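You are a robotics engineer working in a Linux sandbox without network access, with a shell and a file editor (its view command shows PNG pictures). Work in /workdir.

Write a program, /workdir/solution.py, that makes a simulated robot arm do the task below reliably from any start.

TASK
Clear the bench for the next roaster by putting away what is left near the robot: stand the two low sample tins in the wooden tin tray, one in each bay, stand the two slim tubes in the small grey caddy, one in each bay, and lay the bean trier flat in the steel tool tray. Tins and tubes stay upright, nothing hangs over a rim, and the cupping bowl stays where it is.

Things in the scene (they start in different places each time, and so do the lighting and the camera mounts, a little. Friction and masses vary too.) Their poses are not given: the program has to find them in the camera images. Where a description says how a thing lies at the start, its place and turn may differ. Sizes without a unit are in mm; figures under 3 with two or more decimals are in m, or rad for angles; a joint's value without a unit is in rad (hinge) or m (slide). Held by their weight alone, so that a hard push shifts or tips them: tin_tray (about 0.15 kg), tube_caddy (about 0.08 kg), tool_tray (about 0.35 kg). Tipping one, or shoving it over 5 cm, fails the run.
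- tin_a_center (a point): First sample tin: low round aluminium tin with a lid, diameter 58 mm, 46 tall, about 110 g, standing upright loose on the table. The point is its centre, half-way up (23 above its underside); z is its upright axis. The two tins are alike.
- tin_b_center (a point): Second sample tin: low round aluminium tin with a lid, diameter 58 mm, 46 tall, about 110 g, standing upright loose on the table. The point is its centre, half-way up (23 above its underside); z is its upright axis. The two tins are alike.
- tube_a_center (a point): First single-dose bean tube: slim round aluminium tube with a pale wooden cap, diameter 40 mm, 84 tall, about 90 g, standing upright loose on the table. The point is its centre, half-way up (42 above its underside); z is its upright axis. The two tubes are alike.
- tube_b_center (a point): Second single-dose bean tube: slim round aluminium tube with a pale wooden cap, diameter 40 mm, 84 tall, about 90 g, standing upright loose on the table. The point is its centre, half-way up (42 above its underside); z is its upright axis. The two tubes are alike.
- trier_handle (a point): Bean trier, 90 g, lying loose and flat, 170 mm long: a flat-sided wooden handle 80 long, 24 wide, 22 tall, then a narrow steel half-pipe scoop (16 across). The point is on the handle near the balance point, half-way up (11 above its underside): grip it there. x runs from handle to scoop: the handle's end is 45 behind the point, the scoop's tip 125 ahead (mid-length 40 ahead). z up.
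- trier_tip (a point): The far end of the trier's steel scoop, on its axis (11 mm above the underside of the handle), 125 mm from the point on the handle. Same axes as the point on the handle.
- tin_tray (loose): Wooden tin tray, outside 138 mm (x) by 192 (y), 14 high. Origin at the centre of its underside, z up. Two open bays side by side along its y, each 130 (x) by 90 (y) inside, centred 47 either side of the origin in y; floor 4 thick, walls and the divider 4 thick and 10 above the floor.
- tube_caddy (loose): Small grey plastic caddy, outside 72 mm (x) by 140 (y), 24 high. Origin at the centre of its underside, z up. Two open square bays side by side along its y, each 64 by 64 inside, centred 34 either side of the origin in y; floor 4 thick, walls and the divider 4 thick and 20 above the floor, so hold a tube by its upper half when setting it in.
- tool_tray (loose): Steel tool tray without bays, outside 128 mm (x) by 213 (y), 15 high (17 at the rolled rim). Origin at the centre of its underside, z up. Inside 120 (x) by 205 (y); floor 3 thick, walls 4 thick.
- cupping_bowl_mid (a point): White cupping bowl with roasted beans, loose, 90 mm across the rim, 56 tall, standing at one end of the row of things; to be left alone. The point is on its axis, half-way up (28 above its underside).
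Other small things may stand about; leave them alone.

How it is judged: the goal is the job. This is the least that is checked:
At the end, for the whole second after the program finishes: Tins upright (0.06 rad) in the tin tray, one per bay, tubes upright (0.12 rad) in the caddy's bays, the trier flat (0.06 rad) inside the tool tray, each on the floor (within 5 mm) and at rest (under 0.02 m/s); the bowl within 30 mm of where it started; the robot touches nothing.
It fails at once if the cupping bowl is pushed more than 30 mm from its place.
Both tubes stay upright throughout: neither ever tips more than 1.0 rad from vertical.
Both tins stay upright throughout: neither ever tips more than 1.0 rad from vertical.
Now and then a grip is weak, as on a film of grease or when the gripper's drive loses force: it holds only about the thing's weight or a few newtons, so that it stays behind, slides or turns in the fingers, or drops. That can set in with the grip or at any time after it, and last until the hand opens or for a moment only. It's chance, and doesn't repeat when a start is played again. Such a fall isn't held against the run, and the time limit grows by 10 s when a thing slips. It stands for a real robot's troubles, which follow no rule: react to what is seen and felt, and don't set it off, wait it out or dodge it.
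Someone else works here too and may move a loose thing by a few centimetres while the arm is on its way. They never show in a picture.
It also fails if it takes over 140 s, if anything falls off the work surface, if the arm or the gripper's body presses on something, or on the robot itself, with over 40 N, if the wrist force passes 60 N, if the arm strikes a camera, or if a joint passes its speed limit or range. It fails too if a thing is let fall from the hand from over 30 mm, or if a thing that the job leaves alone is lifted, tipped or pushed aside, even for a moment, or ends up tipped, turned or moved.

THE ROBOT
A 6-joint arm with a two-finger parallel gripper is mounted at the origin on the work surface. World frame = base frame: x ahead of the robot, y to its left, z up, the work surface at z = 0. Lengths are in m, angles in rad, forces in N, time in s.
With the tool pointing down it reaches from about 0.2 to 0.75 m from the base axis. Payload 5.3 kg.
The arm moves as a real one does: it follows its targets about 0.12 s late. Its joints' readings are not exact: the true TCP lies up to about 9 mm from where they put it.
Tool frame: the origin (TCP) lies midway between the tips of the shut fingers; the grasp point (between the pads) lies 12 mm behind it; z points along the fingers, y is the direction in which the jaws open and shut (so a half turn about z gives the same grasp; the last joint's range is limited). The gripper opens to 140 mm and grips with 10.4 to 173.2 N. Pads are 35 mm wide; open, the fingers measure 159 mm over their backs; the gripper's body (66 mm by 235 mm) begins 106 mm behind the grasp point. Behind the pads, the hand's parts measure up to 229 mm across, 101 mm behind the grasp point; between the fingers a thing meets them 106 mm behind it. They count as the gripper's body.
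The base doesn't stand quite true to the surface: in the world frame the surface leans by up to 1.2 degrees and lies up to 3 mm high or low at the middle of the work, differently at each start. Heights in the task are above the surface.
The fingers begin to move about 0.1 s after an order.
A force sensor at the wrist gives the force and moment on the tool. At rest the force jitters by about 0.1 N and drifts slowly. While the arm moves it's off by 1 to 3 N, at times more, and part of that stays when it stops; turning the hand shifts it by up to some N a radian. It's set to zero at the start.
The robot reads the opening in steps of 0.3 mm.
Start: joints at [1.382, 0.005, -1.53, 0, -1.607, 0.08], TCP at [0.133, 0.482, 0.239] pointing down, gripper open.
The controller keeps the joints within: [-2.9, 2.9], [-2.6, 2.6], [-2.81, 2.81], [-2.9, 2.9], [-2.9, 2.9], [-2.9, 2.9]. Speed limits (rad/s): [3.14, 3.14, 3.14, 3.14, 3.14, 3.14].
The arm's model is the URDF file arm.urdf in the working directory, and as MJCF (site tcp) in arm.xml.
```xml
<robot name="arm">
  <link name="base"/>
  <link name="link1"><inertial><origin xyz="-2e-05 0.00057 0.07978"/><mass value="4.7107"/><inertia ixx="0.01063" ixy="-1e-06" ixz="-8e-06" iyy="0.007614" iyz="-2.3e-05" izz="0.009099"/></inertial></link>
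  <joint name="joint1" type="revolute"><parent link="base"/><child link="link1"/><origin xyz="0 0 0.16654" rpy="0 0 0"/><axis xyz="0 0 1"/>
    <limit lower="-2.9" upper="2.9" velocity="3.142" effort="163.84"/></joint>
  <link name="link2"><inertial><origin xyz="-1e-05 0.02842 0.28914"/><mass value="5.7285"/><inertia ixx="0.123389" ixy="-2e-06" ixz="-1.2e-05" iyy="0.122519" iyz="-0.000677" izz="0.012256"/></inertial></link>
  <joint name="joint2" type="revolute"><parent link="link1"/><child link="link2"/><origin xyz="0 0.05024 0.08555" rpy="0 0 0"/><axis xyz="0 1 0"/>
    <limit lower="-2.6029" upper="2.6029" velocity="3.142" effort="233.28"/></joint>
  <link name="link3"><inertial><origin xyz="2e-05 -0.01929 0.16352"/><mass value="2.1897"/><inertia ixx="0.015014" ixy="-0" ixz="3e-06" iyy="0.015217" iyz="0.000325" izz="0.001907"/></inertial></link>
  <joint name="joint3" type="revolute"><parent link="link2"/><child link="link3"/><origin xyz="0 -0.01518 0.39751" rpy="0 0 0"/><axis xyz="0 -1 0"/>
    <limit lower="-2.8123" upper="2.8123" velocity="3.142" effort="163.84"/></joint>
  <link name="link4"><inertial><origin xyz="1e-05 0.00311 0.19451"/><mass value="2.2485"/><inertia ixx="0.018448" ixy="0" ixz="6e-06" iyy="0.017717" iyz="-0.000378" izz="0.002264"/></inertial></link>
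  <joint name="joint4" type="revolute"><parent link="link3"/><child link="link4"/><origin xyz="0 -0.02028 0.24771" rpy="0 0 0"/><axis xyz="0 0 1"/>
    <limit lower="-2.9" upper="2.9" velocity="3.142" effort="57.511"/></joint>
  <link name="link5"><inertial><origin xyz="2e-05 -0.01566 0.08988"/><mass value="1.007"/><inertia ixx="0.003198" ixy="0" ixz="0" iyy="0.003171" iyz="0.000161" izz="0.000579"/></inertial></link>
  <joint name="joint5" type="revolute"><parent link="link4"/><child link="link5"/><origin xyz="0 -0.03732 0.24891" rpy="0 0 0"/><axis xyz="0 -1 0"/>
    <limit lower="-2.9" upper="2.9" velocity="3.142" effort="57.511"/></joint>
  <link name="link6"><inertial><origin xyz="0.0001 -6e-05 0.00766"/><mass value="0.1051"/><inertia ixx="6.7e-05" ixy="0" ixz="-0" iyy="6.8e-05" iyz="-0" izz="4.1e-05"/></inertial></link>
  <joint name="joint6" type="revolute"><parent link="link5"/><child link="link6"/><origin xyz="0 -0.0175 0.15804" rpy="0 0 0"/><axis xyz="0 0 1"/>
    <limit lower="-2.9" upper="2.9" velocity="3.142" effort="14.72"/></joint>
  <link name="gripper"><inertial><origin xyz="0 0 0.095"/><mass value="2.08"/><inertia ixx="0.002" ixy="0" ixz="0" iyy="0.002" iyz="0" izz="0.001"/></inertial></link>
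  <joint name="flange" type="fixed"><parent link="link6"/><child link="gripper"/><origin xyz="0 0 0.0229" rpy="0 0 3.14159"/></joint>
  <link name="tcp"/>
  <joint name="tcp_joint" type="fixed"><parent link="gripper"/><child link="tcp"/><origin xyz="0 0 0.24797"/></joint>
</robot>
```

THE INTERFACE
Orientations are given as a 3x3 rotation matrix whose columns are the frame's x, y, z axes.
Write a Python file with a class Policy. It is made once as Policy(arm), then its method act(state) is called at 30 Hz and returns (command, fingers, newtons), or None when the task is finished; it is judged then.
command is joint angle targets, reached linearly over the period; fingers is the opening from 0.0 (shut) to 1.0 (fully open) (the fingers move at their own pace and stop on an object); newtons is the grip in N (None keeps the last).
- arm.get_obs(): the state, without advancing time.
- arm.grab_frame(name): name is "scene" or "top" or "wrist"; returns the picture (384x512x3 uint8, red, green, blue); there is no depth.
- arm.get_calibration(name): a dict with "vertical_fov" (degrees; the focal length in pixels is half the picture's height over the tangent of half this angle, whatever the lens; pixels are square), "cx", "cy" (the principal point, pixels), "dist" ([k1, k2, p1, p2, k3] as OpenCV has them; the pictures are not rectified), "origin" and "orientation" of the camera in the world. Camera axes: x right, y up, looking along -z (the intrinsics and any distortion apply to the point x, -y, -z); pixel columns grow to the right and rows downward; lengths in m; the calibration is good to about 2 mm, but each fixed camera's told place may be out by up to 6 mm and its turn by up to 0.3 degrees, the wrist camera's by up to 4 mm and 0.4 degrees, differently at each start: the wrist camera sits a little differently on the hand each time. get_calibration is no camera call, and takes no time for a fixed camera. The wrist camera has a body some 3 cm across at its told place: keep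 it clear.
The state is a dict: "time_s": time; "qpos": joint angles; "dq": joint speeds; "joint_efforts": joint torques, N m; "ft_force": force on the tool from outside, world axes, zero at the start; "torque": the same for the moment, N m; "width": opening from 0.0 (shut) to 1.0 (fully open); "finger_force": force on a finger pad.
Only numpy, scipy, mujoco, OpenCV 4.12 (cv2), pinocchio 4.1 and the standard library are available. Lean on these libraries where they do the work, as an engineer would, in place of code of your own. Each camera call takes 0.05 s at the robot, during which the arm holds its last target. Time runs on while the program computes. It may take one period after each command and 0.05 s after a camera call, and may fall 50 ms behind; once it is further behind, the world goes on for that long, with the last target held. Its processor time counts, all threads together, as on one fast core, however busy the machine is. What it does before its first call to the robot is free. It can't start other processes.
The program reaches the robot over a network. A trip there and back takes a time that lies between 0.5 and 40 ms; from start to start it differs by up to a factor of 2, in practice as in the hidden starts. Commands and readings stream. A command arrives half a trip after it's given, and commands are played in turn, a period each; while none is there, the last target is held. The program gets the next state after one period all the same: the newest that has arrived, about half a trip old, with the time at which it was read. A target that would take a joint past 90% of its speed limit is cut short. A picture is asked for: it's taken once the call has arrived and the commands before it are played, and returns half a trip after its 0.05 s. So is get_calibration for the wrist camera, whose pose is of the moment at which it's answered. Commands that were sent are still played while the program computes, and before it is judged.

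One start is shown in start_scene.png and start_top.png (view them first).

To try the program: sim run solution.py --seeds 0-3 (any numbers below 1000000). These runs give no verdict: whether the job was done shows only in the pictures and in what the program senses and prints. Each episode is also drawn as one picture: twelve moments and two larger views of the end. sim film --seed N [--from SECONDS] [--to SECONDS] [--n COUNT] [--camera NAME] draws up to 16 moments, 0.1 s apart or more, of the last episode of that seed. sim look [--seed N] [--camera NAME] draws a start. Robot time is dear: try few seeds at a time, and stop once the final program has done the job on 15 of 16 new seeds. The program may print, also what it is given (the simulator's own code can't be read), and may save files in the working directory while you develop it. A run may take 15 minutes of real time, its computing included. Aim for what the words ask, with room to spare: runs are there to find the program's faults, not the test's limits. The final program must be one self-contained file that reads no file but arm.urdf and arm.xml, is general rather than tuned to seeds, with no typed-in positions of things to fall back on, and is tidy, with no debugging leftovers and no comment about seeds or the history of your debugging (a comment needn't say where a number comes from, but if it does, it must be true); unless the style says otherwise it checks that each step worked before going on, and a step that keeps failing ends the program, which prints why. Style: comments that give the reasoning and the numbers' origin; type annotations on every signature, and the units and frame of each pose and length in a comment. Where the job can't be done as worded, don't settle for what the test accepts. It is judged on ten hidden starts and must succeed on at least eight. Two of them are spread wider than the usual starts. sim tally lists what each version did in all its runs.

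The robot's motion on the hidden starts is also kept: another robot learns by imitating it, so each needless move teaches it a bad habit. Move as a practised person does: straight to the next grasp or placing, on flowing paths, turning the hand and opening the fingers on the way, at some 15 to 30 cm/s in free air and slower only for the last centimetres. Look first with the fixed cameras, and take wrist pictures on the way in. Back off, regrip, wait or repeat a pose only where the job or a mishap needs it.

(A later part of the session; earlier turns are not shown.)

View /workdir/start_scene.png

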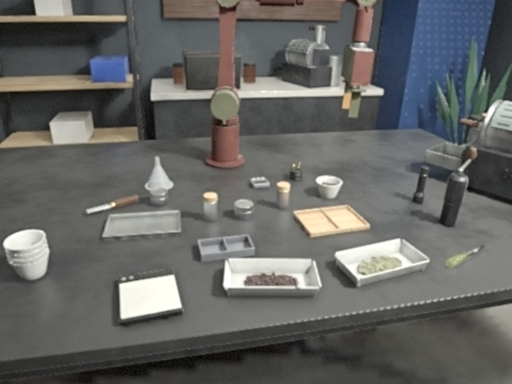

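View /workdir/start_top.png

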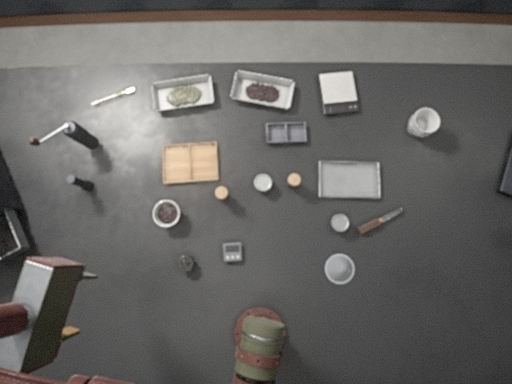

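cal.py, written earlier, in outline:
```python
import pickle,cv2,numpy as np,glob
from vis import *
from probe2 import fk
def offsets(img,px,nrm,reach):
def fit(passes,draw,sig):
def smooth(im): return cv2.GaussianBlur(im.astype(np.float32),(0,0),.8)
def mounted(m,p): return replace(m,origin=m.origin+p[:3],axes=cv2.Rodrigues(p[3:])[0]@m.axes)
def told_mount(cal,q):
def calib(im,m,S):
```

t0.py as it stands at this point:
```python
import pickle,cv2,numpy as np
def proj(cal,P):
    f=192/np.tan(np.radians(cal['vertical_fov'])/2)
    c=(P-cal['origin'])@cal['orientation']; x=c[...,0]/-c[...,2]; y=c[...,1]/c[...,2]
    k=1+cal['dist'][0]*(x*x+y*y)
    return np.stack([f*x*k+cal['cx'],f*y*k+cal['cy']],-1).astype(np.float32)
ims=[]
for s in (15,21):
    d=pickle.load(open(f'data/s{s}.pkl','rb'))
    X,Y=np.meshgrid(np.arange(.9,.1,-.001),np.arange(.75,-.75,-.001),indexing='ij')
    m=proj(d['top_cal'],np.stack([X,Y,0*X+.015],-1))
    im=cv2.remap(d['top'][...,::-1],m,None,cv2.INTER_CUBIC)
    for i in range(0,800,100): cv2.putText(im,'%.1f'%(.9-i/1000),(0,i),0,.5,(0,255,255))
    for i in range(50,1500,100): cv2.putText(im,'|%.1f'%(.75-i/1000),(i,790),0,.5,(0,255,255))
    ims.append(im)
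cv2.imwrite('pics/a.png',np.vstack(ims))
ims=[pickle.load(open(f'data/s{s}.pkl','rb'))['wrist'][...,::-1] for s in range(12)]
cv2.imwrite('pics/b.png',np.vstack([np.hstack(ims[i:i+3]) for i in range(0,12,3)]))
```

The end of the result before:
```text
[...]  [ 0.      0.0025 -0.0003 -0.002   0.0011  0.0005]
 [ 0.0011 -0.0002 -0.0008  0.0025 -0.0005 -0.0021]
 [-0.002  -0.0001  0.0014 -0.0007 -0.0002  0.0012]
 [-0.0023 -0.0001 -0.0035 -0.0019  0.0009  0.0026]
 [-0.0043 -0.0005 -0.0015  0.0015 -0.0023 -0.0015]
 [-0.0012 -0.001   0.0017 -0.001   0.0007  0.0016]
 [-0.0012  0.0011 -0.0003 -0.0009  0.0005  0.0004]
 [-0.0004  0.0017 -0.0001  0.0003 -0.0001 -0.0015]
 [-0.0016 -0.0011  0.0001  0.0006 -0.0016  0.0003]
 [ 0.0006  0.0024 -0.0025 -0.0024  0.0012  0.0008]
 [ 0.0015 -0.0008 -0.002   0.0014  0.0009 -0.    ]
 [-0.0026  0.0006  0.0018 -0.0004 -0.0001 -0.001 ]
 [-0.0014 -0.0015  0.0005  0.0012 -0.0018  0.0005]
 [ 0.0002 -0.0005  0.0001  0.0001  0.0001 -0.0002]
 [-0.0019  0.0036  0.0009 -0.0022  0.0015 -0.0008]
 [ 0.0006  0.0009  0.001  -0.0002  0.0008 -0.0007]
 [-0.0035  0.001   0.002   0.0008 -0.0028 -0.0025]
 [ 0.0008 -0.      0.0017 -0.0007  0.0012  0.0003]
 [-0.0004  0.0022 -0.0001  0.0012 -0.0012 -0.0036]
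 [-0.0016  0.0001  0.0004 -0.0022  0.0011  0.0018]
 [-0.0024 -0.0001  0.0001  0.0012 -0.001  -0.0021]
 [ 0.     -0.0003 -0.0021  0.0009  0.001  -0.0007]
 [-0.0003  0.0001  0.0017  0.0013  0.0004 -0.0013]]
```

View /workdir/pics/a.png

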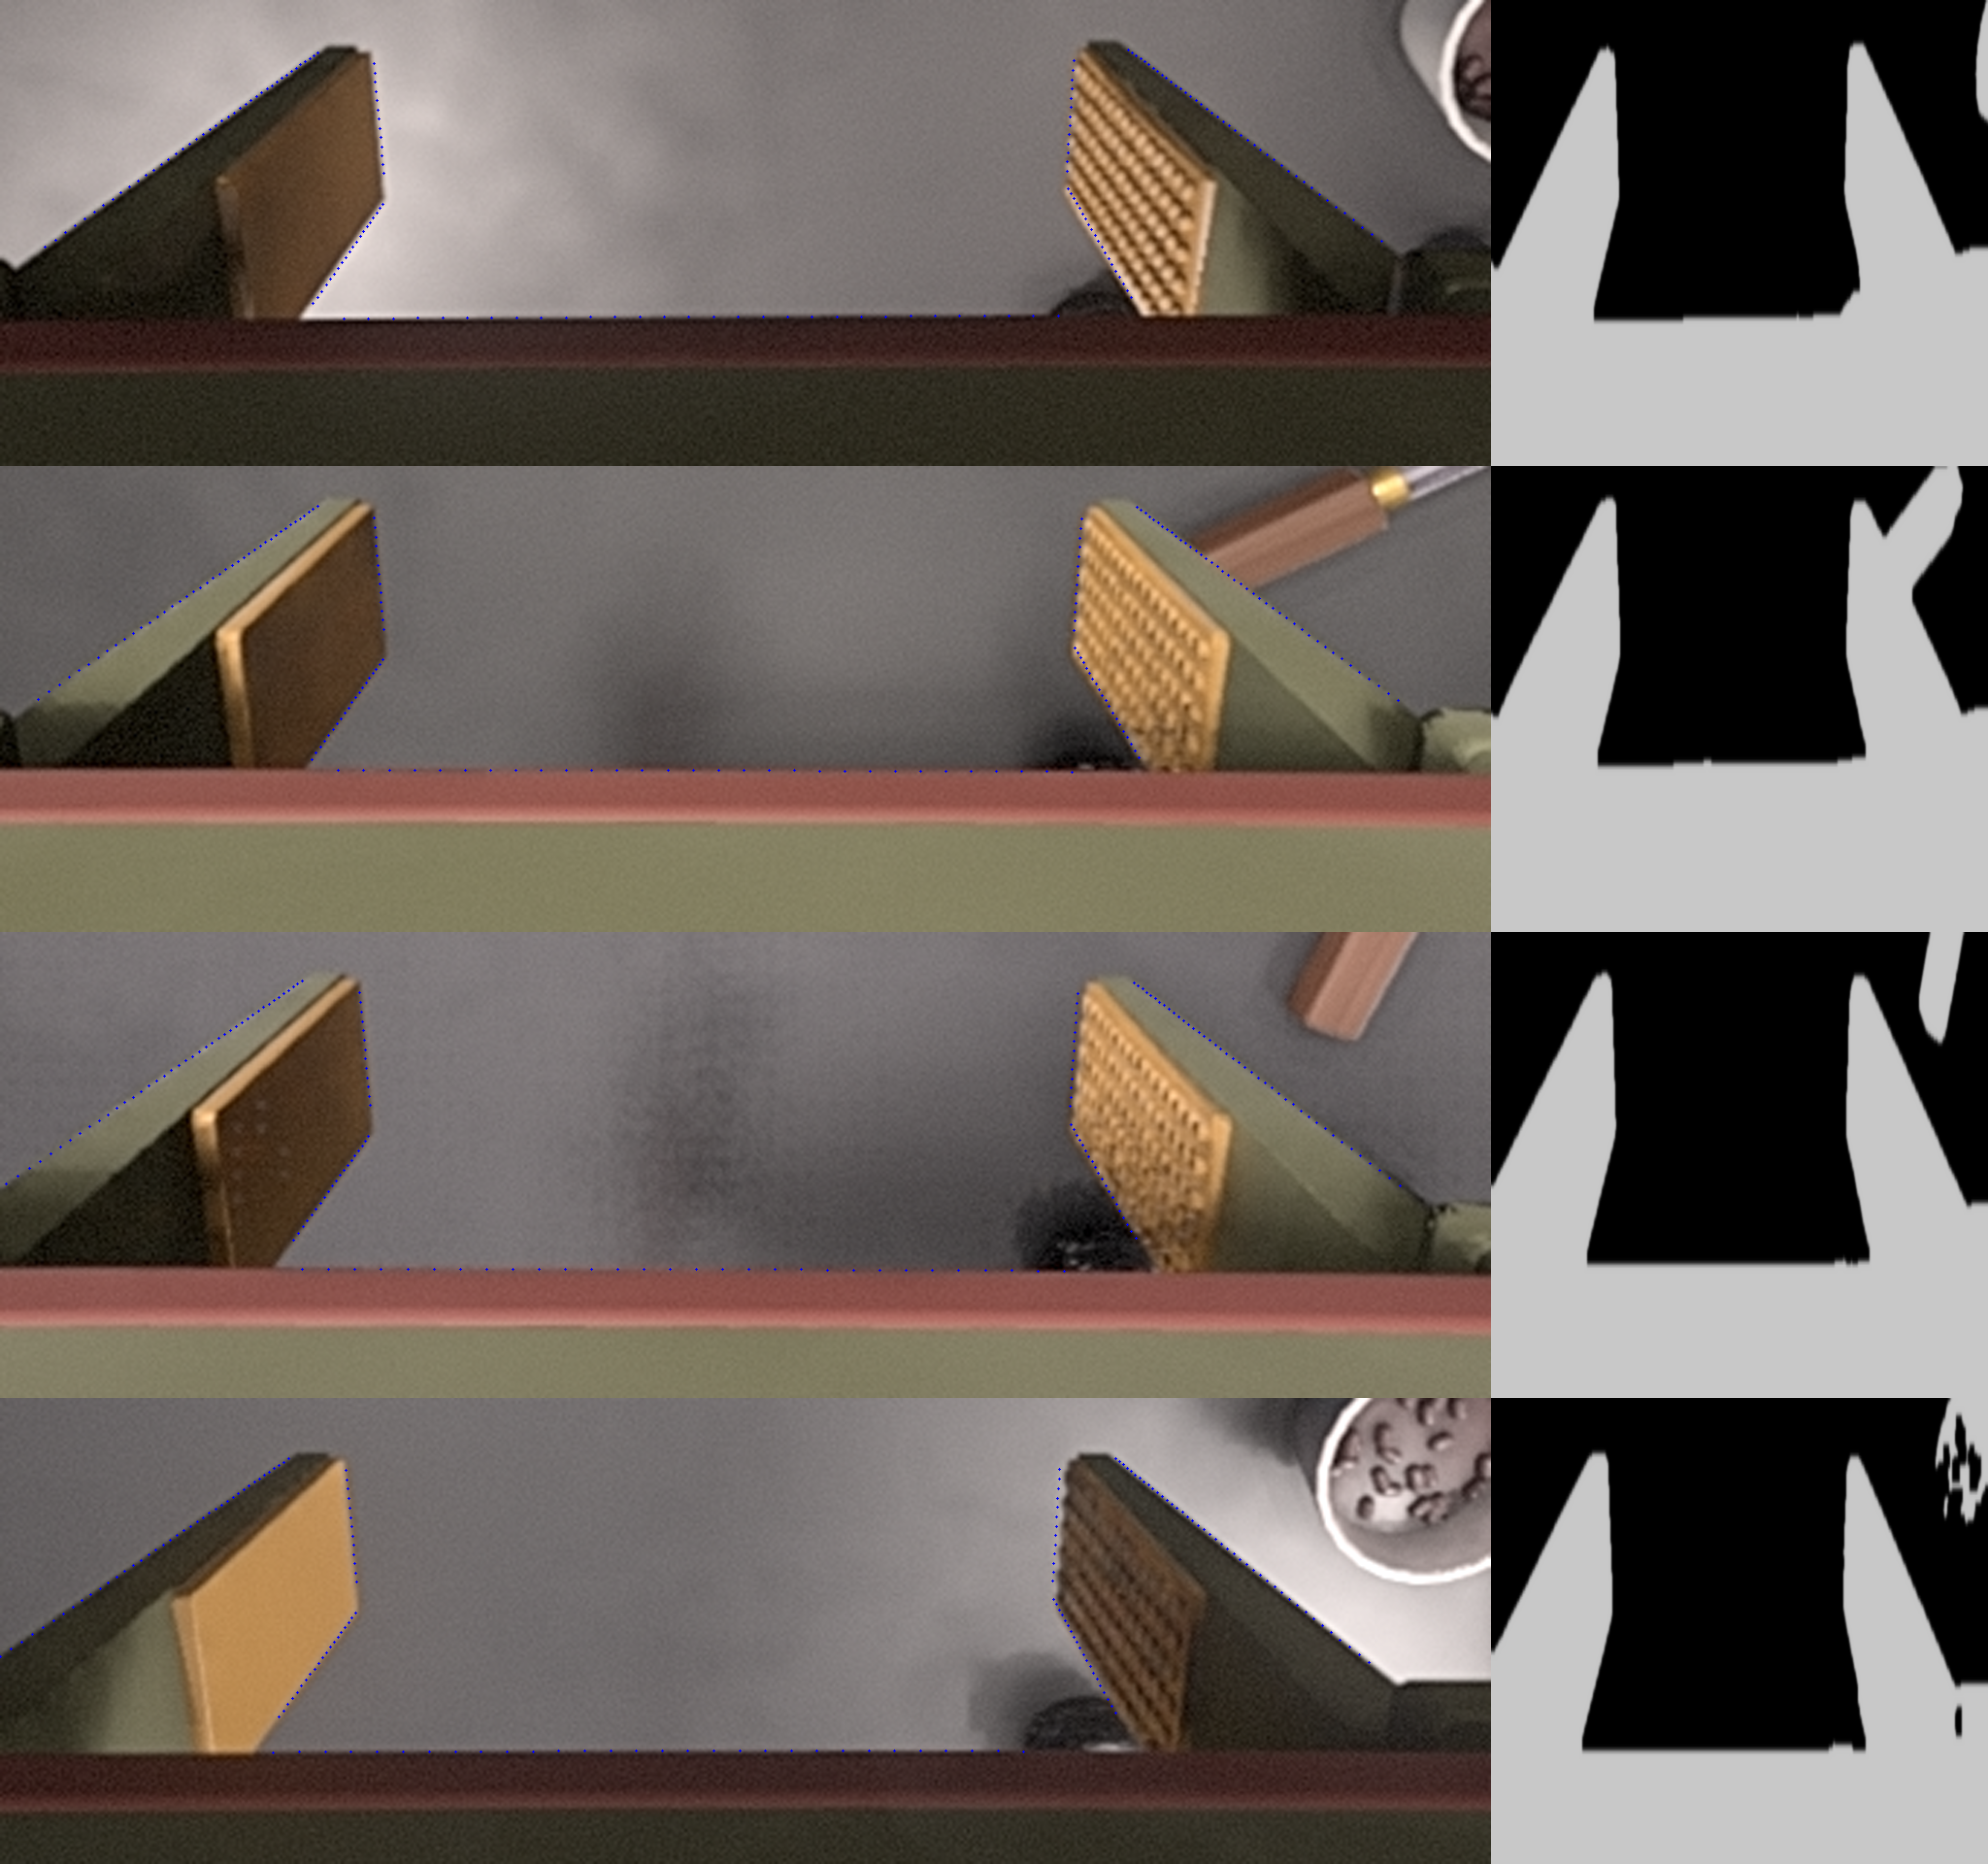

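```bash
cd /workdir; cat > t3.py <<'E'
from cal import *
S=np.load('S.npy')
def world(m,q):
    p,R=fk(q); return replace(m,origin=p+R@m.origin,axes=R@m.axes)
def fitobj(im,cam,sh,pose,zs=.02):
    f=smooth(im); E=sh.edges
    def draw(p):
        R=turn(pose[3]+p[3]); P=E[:,:3]@R.T+pose[:3]+p[:3]; return cam.project(P),cam.project(P+1e-4*E[:,3:]@R.T)
    p,res,ok,n=fit([(f,r) for r in (5,3,2,2)],draw,np.array([.02,.02,zs,.1 if sh.period else 1e-6]))
    return pose+p,np.mean(ok&(abs(res)<1)),draw(p)[0]
crops=[]
for fn in sorted(glob.glob('data/q*')):
    d=pickle.load(open(fn,'rb')); P=d['pics']; L=d['log']; m=told_mount(P[0]['cal'],P[0]['before']['qpos'])
    p=calib(P[0]['im'],m,S)[0][0]; m=mounted(m,p); print(fn,p)
    T=np.array([l[0]['time_s'] for l in L]); Q=np.array([l[0]['qpos'] for l in L])
    for k,pc in enumerate(P[1:]):
        n=pc['tag']
        if n=='shut':
            j=pc['i']+np.argmax([l[0]['ft_force'][2]>6 for l in L[pc['i']:]]); print('   touch',fk(Q[j])[0][2]-SH[P[k]['tag']].top); continue
        for dt in ((0,.025,.05) if n=='moving' else (None,)):
            if dt is None: q=pc['after']['qpos']
            else:
                b,a=pc['before'],pc['after']; q=b['qpos']+(a['qpos']-b['qpos'])*dt/(a['time_s']-b['time_s'])
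            cam=world(m,q); nn='tube' if n=='moving' else n; sh=SH[nn]; c=np.array(d['found'][nn][0][1:3])
            if nn=='trier': c=fk(q)[0][:2]
            h=.03+np.hypot(*sh.edges[:,:2].T).max()
            r=search(features(pc['im']),cam,replace(sh,top=sh.top+.005),c-h,c+h,.002,1)[0]
            pose,g,px=fitobj(pc['im'],cam,sh,np.array([r[1],r[2],.005,r[3]]))
            print('  %-9s'%n,dt,'%.2f'%r[0],pose,'%.2f'%g, 'top-diff',pose[:2]-c)
        if n!='moving' and (k+2==len(P) or P[k+2]['tag']!=n or n=='trier'):
            im=cv2.resize(pc['im'][...,::-1],None,fx=4,fy=4,interpolation=cv2.INTER_CUBIC)
            for b in px: cv2.circle(im,(int(b[0]*4+2),int(b[1]*4+2)),2,(255,0,0),-1)
            w=int(np.ptp(px,axis=0).max()*4+60); crops.append(cv2.resize(cv2.getRectSubPix(im,(w,w),tuple(map(float,(px.max(0)+px.min(0))*2))),(400,400),interpolation=cv2.INTER_AREA))
crops+=[crops[0]*0]*(-len(crops)%5)
cv2.imwrite('pics/a.png',np.vstack([np.hstack(crops[i:i+5]) for i in range(0,25,5)]))
E
python t3.py
```

View /workdir/pics/a.png

```text
data/q228422.pkl [-0.0012  0.0011 -0.0003 -0.0011  0.0004  0.0006]
  tin       None 0.96 [ 0.3907  0.2804  0.0065 -0.    ] 1.00 top-diff [0.0007 0.0004]
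  tin       None 0.95 [ 0.3902  0.2804  0.0067 -0.    ] 0.98 top-diff [0.0002 0.0004]
   touch 0.010300807334209974
  tube      None 0.96 [ 0.4345 -0.1882 -0.0003  0.    ] 0.96 top-diff [-0.0005 -0.0032]
  tube      None 0.93 [ 0.44   -0.1906  0.0126 -0.    ] 0.62 top-diff [ 0.005  -0.0056]
  tube      None 0.94 [ 0.4369 -0.1939 -0.0001  0.    ] 0.96 top-diff [ 0.0019 -0.0089]
  tube      None 0.95 [ 0.4402 -0.1857  0.0002  0.    ] 1.00 top-diff [ 0.0052 -0.0007]
  moving    0 0.32 [ 0.44   -0.1987  0.0123 -0.    ] 0.56 top-diff [ 0.005  -0.0137]
  moving    0.025 0.32 [ 0.4386 -0.1914  0.0048  0.    ] 0.54 top-diff [ 0.0036 -0.0064]
  moving    0.05 0.33 [ 0.4383 -0.1863  0.0042  0.    ] 0.54 top-diff [ 0.0033 -0.0013]
  moving    0 0.96 [ 0.4381 -0.188   0.0088 -0.    ] 0.81 top-diff [ 0.0031 -0.003 ]
  moving    0.025 0.96 [ 0.4383 -0.1825  0.0089 -0.    ] 0.79 top-diff [0.0033 0.0025]
  moving    0.05 0.96 [ 0.4395 -0.1769  0.0115 -0.    ] 0.71 top-diff [0.0045 0.0081]
  moving    0 0.96 [ 0.438  -0.1884  0.0086 -0.    ] 0.77 top-diff [ 0.003  -0.0034]
  moving    0.025 0.97 [ 0.4384 -0.1941  0.0101 -0.    ] 0.75 top-diff [ 0.0034 -0.0091]
  moving    0.05 0.97 [ 0.4377 -0.1997  0.0087 -0.    ] 0.75 top-diff [ 0.0027 -0.0147]
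  tube      None 0.96 [ 0.4382 -0.1897  0.0097 -0.    ] 0.73 top-diff [ 0.0032 -0.0047]
   touch 0.0031358651106041108
  trier     None 0.84 [ 0.3279  0.3844 -0.0032  0.8851] 0.80 top-diff [-0.0019 -0.0015]
  trier     None 0.86 [0.3281 0.3852 0.0034 0.8907] 0.73 top-diff [-0.0024 -0.0016]
  caddy     None 0.84 [0.4978 0.359  0.013  3.0938] 0.88 top-diff [0.0038 0.001 ]
  tin_tray  None 0.83 [ 0.6128 -0.0582  0.0099  3.0791] 0.91 top-diff [-0.0012 -0.0002]
  tool_tray None 0.82 [ 0.518  -0.3683  0.0049  0.08  ] 0.97 top-diff [-0.     -0.0023]
data/q244392.pkl [-0.0019  0.0036  0.0009 -0.0021  0.0015 -0.0009]
  tin       None 0.97 [0.5247 0.0372 0.001  0.    ] 1.00 top-diff [ 0.0027 -0.0058]
  tin       None 0.96 [0.5244 0.0374 0.001  0.    ] 1.00 top-diff [ 0.0024 -0.0056]
   touch 0.003671182633045514
  tube      None 0.94 [ 0.4547  0.1026 -0.0028  0.    ] 0.96 top-diff [-0.0013 -0.0034]
  tube      None 0.88 [ 0.4596  0.1041  0.0067 -0.    ] 0.56 top-diff [ 0.0036 -0.0019]
  tube      None 0.91 [ 0.4617  0.0986 -0.0007  0.    ] 0.98 top-diff [ 0.0057 -0.0074]
  tube      None 0.94 [0.4593 0.1085 0.0003 0.    ] 0.96 top-diff [0.0033 0.0025]
  moving    0 0.93 [ 0.4578  0.104   0.0078 -0.    ] 0.65 top-diff [ 0.0018 -0.002 ]
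  moving    0.025 0.93 [ 0.4588  0.1076  0.0104 -0.    ] 0.58 top-diff [0.0028 0.0016]
  moving    0.05 0.93 [ 0.4627  0.1089  0.0207 -0.    ] 0.60 top-diff [0.0067 0.0029]
  moving    0 0.92 [ 0.4631  0.1093  0.0209 -0.    ] 0.71 top-diff [0.0071 0.0033]
  moving    0.025 0.92 [ 0.4632  0.1149  0.0213 -0.    ] 0.73 top-diff [0.0072 0.0089]
  moving    0.05 0.92 [ 0.4632  0.1205  0.0216 -0.    ] 0.73 top-diff [0.0072 0.0145]
  moving    0 0.93 [ 0.4631  0.1046  0.0202 -0.    ] 0.67 top-diff [ 0.0071 -0.0014]
  moving    0.025 0.93 [ 0.4634  0.0991  0.0208 -0.    ] 0.69 top-diff [ 0.0074 -0.0069]
  moving    0.05 0.93 [ 0.4636  0.0936  0.0212 -0.    ] 0.69 top-diff [ 0.0076 -0.0124]
  tube      None 0.93 [ 0.4552  0.1028 -0.0021  0.    ] 0.94 top-diff [-0.0008 -0.0032]
   touch 0.004175071638899505
  trier     None 0.79 [ 0.4373 -0.3488  0.0111  5.5739] 0.76 top-diff [ 0.0071 -0.0111]
  trier     None 0.80 [ 0.4369 -0.3482  0.0063  5.573 ] 0.66 top-diff [ 0.0066 -0.0103]
  caddy     None 0.85 [ 0.6279 -0.3344  0.0004  0.0836] 1.00 top-diff [ 0.0059 -0.0084]
  tin_tray  None 0.82 [ 0.4931  0.2993 -0.0001  3.0344] 0.96 top-diff [-0.0009 -0.0027]
  tool_tray None 0.65 [ 0.6693  0.0651  0.0107 -0.0053] 0.52 top-diff [ 0.0033 -0.0049]
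data/q259179.pkl [ 0.0001 -0.0009  0.0009 -0.0013  0.0013  0.0012]
  tin       None 0.95 [ 0.3442 -0.2489  0.0029  0.    ] 1.00 top-diff [-0.0038 -0.0039]
  tin       None 0.94 [ 0.3435 -0.2485  0.0021  0.    ] 1.00 top-diff [-0.0045 -0.0035]
   touch 0.00471432134624751
  tube      None 0.91 [0.4917 0.2166 0.0047 0.    ] 0.96 top-diff [-0.0063 -0.0034]
  tube      None 0.90 [ 0.4916  0.2158  0.0054 -0.    ] 0.92 top-diff [-0.0064 -0.0042]
  tube      None 0.91 [ 0.498   0.214   0.0072 -0.    ] 0.90 top-diff [ 0.    -0.006]
  tube      None 0.95 [0.4942 0.2234 0.0035 0.    ] 1.00 top-diff [-0.0038  0.0034]
  moving    0 0.95 [0.4911 0.2162 0.0027 0.    ] 1.00 top-diff [-0.0069 -0.0038]
  moving    0.025 0.95 [0.4912 0.221  0.0027 0.    ] 1.00 top-diff [-0.0068  0.001 ]
  moving    0.05 0.95 [0.4912 0.2258 0.0026 0.    ] 1.00 top-diff [-0.0068  0.0058]
  moving    0 0.88 [0.4908 0.2155 0.0024 0.    ] 0.94 top-diff [-0.0072 -0.0045]
  moving    0.025 0.88 [0.4909 0.2212 0.0024 0.    ] 0.94 top-diff [-0.0071  0.0012]
  moving    0.05 0.88 [0.4909 0.2268 0.0026 0.    ] 0.94 top-diff [-0.0071  0.0068]
  moving    0 0.92 [0.491  0.2157 0.0029 0.    ] 0.96 top-diff [-0.007  -0.0043]
  moving    0.025 0.91 [0.4911 0.2099 0.003  0.    ] 0.96 top-diff [-0.0069 -0.0101]
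  moving    0.05 0.92 [0.4911 0.2042 0.0032 0.    ] 0.96 top-diff [-0.0069 -0.0158]
  tube      None 0.93 [0.4913 0.2166 0.0041 0.    ] 0.90 top-diff [-0.0067 -0.0034]
   touch 0.010612050358018557
  trier     None 0.73 [ 0.5011 -0.3727 -0.0085  3.6495] 0.63 top-diff [-0.0049 -0.0069]
  trier     None 0.63 [ 0.5053 -0.3736  0.003   3.6363] 0.61 top-diff [-0.001  -0.0077]
  caddy     None 0.86 [0.6411 0.3233 0.0117 3.0252] 1.00 top-diff [-0.0049 -0.0027]
  tin_tray  None 0.79 [0.6602 0.0246 0.0091 3.0268] 0.91 top-diff [-0.0018 -0.0014]
  tool_tray None 0.76 [ 0.6441 -0.2864  0.0077  0.0559] 0.88 top-diff [-0.0019 -0.0004]
data/q294279.pkl [-0.0024 -0.0001  0.0002  0.0012 -0.001  -0.0022]
  tin       None 0.95 [ 0.501  -0.1489  0.0048  0.    ] 1.00 top-diff [-0.006  -0.0059]
  tin       None 0.93 [ 0.5006 -0.1484  0.0046  0.    ] 1.00 top-diff [-0.0064 -0.0054]
   touch 0.007956618946240626
  tube      None 0.96 [ 0.3647  0.236   0.0119 -0.    ] 0.73 top-diff [-0.0013 -0.005 ]
  tube      None 0.93 [ 0.3642  0.236   0.0105 -0.    ] 0.58 top-diff [-0.0018 -0.005 ]
  tube      None 0.91 [0.3672 0.2324 0.0025 0.    ] 0.94 top-diff [ 0.0012 -0.0086]
  tube      None 0.92 [0.3616 0.24   0.0007 0.    ] 0.92 top-diff [-0.0044 -0.001 ]
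  moving    0 0.94 [0.3614 0.2327 0.0026 0.    ] 0.92 top-diff [-0.0046 -0.0083]
  moving    0.025 0.95 [0.3616 0.2374 0.0025 0.    ] 0.92 top-diff [-0.0044 -0.0036]
  moving    0.05 0.95 [0.3617 0.2421 0.0025 0.    ] 0.92 top-diff [-0.0043  0.0011]
  moving    0 0.93 [0.3614 0.2334 0.0028 0.    ] 0.92 top-diff [-0.0046 -0.0076]
  moving    0.025 0.93 [0.3615 0.239  0.0029 0.    ] 0.92 top-diff [-0.0045 -0.002 ]
  moving    0.05 0.92 [0.3615 0.2446 0.0028 0.    ] 0.92 top-diff [-0.0045  0.0036]
  moving    0 0.93 [0.3614 0.2335 0.0029 0.    ] 0.96 top-diff [-0.0046 -0.0075]
  moving    0.025 0.93 [0.3618 0.228  0.0029 0.    ] 0.96 top-diff [-0.0042 -0.013 ]
  moving    0.05 0.93 [0.362  0.2225 0.0029 0.    ] 0.96 top-diff [-0.004  -0.0185]
  tube      None 0.96 [ 0.3655  0.2368  0.0137 -0.    ] 0.67 top-diff [-0.0005 -0.0042]
   touch 0.0065407913293417524
  trier     None 0.84 [ 0.4757 -0.4607  0.0079  1.8413] 0.77 top-diff [-0.0061 -0.0068]
  trier     None 0.78 [ 0.4755 -0.4596  0.0046  1.85  ] 0.80 top-diff [-0.0066 -0.0054]
  caddy     None 0.87 [ 0.602  -0.2067  0.0081  0.0389] 1.00 top-diff [-0.004  -0.0087]
  tin_tray  None 0.78 [0.6876 0.0584 0.0045 3.0455] 0.85 top-diff [-0.0024 -0.0116]
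  tool_tray None 0.74 [0.5202 0.3219 0.0084 3.0715] 0.58 top-diff [ 0.0022 -0.0041]
```

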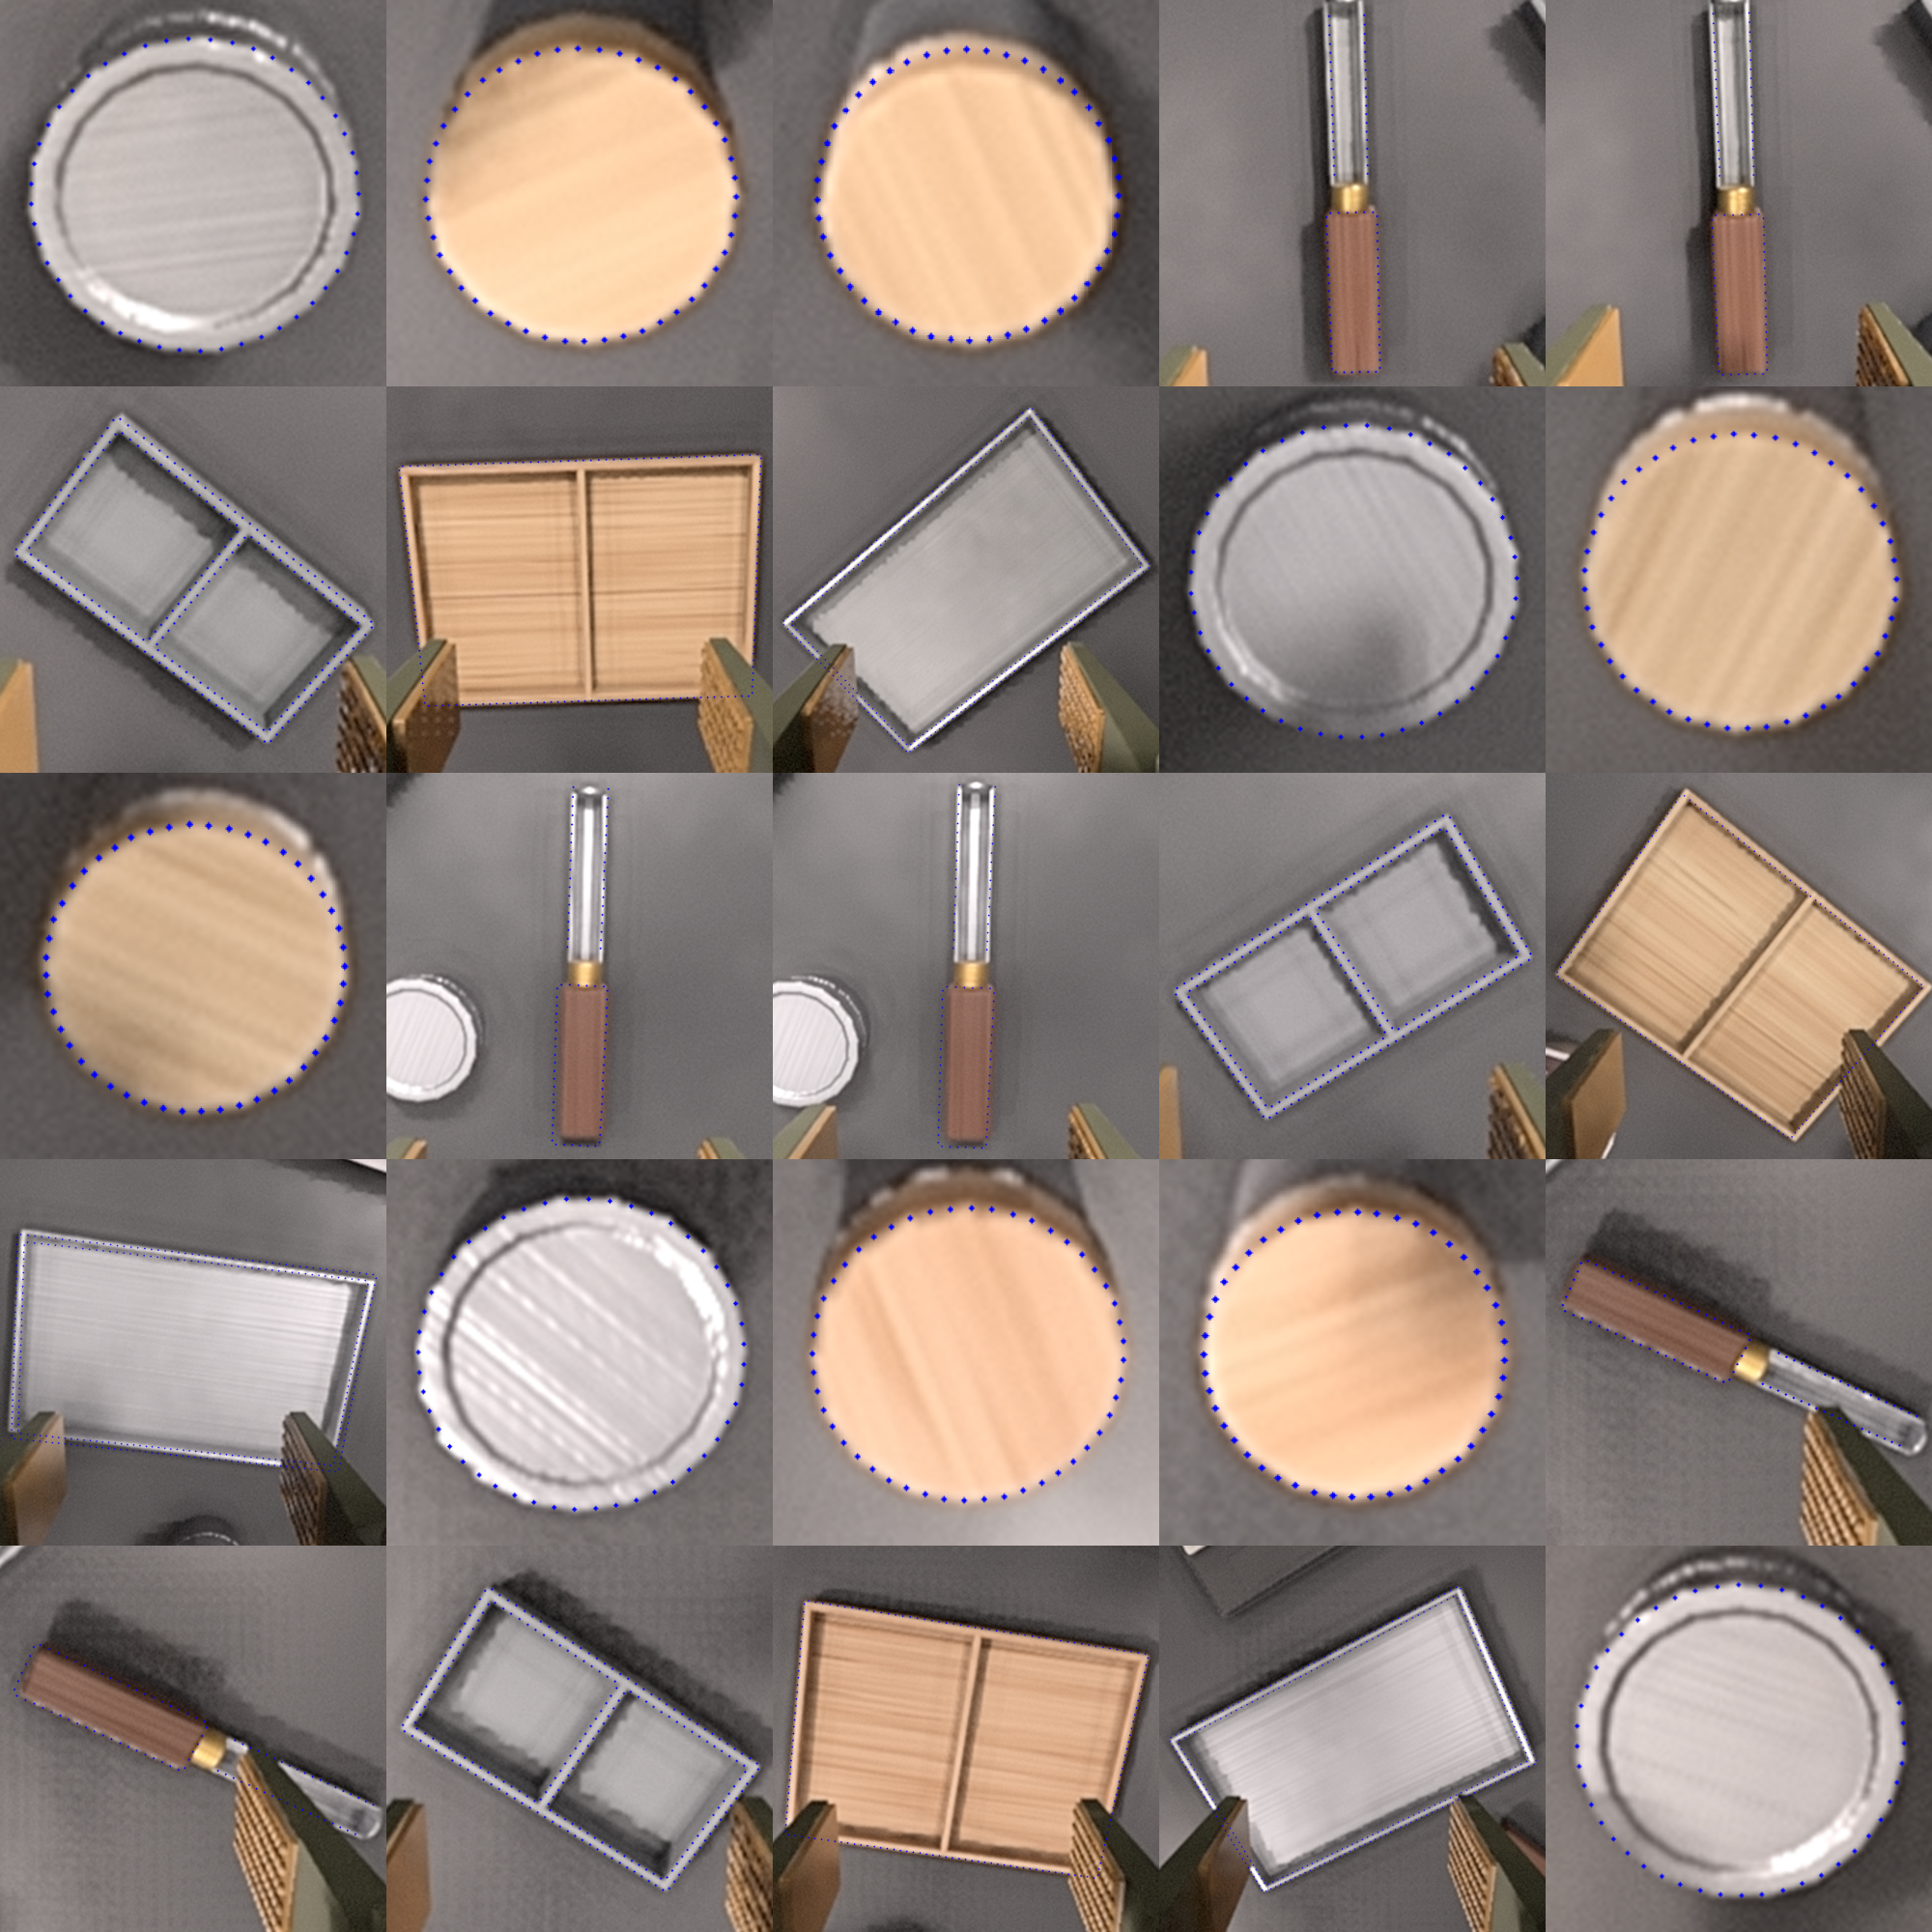

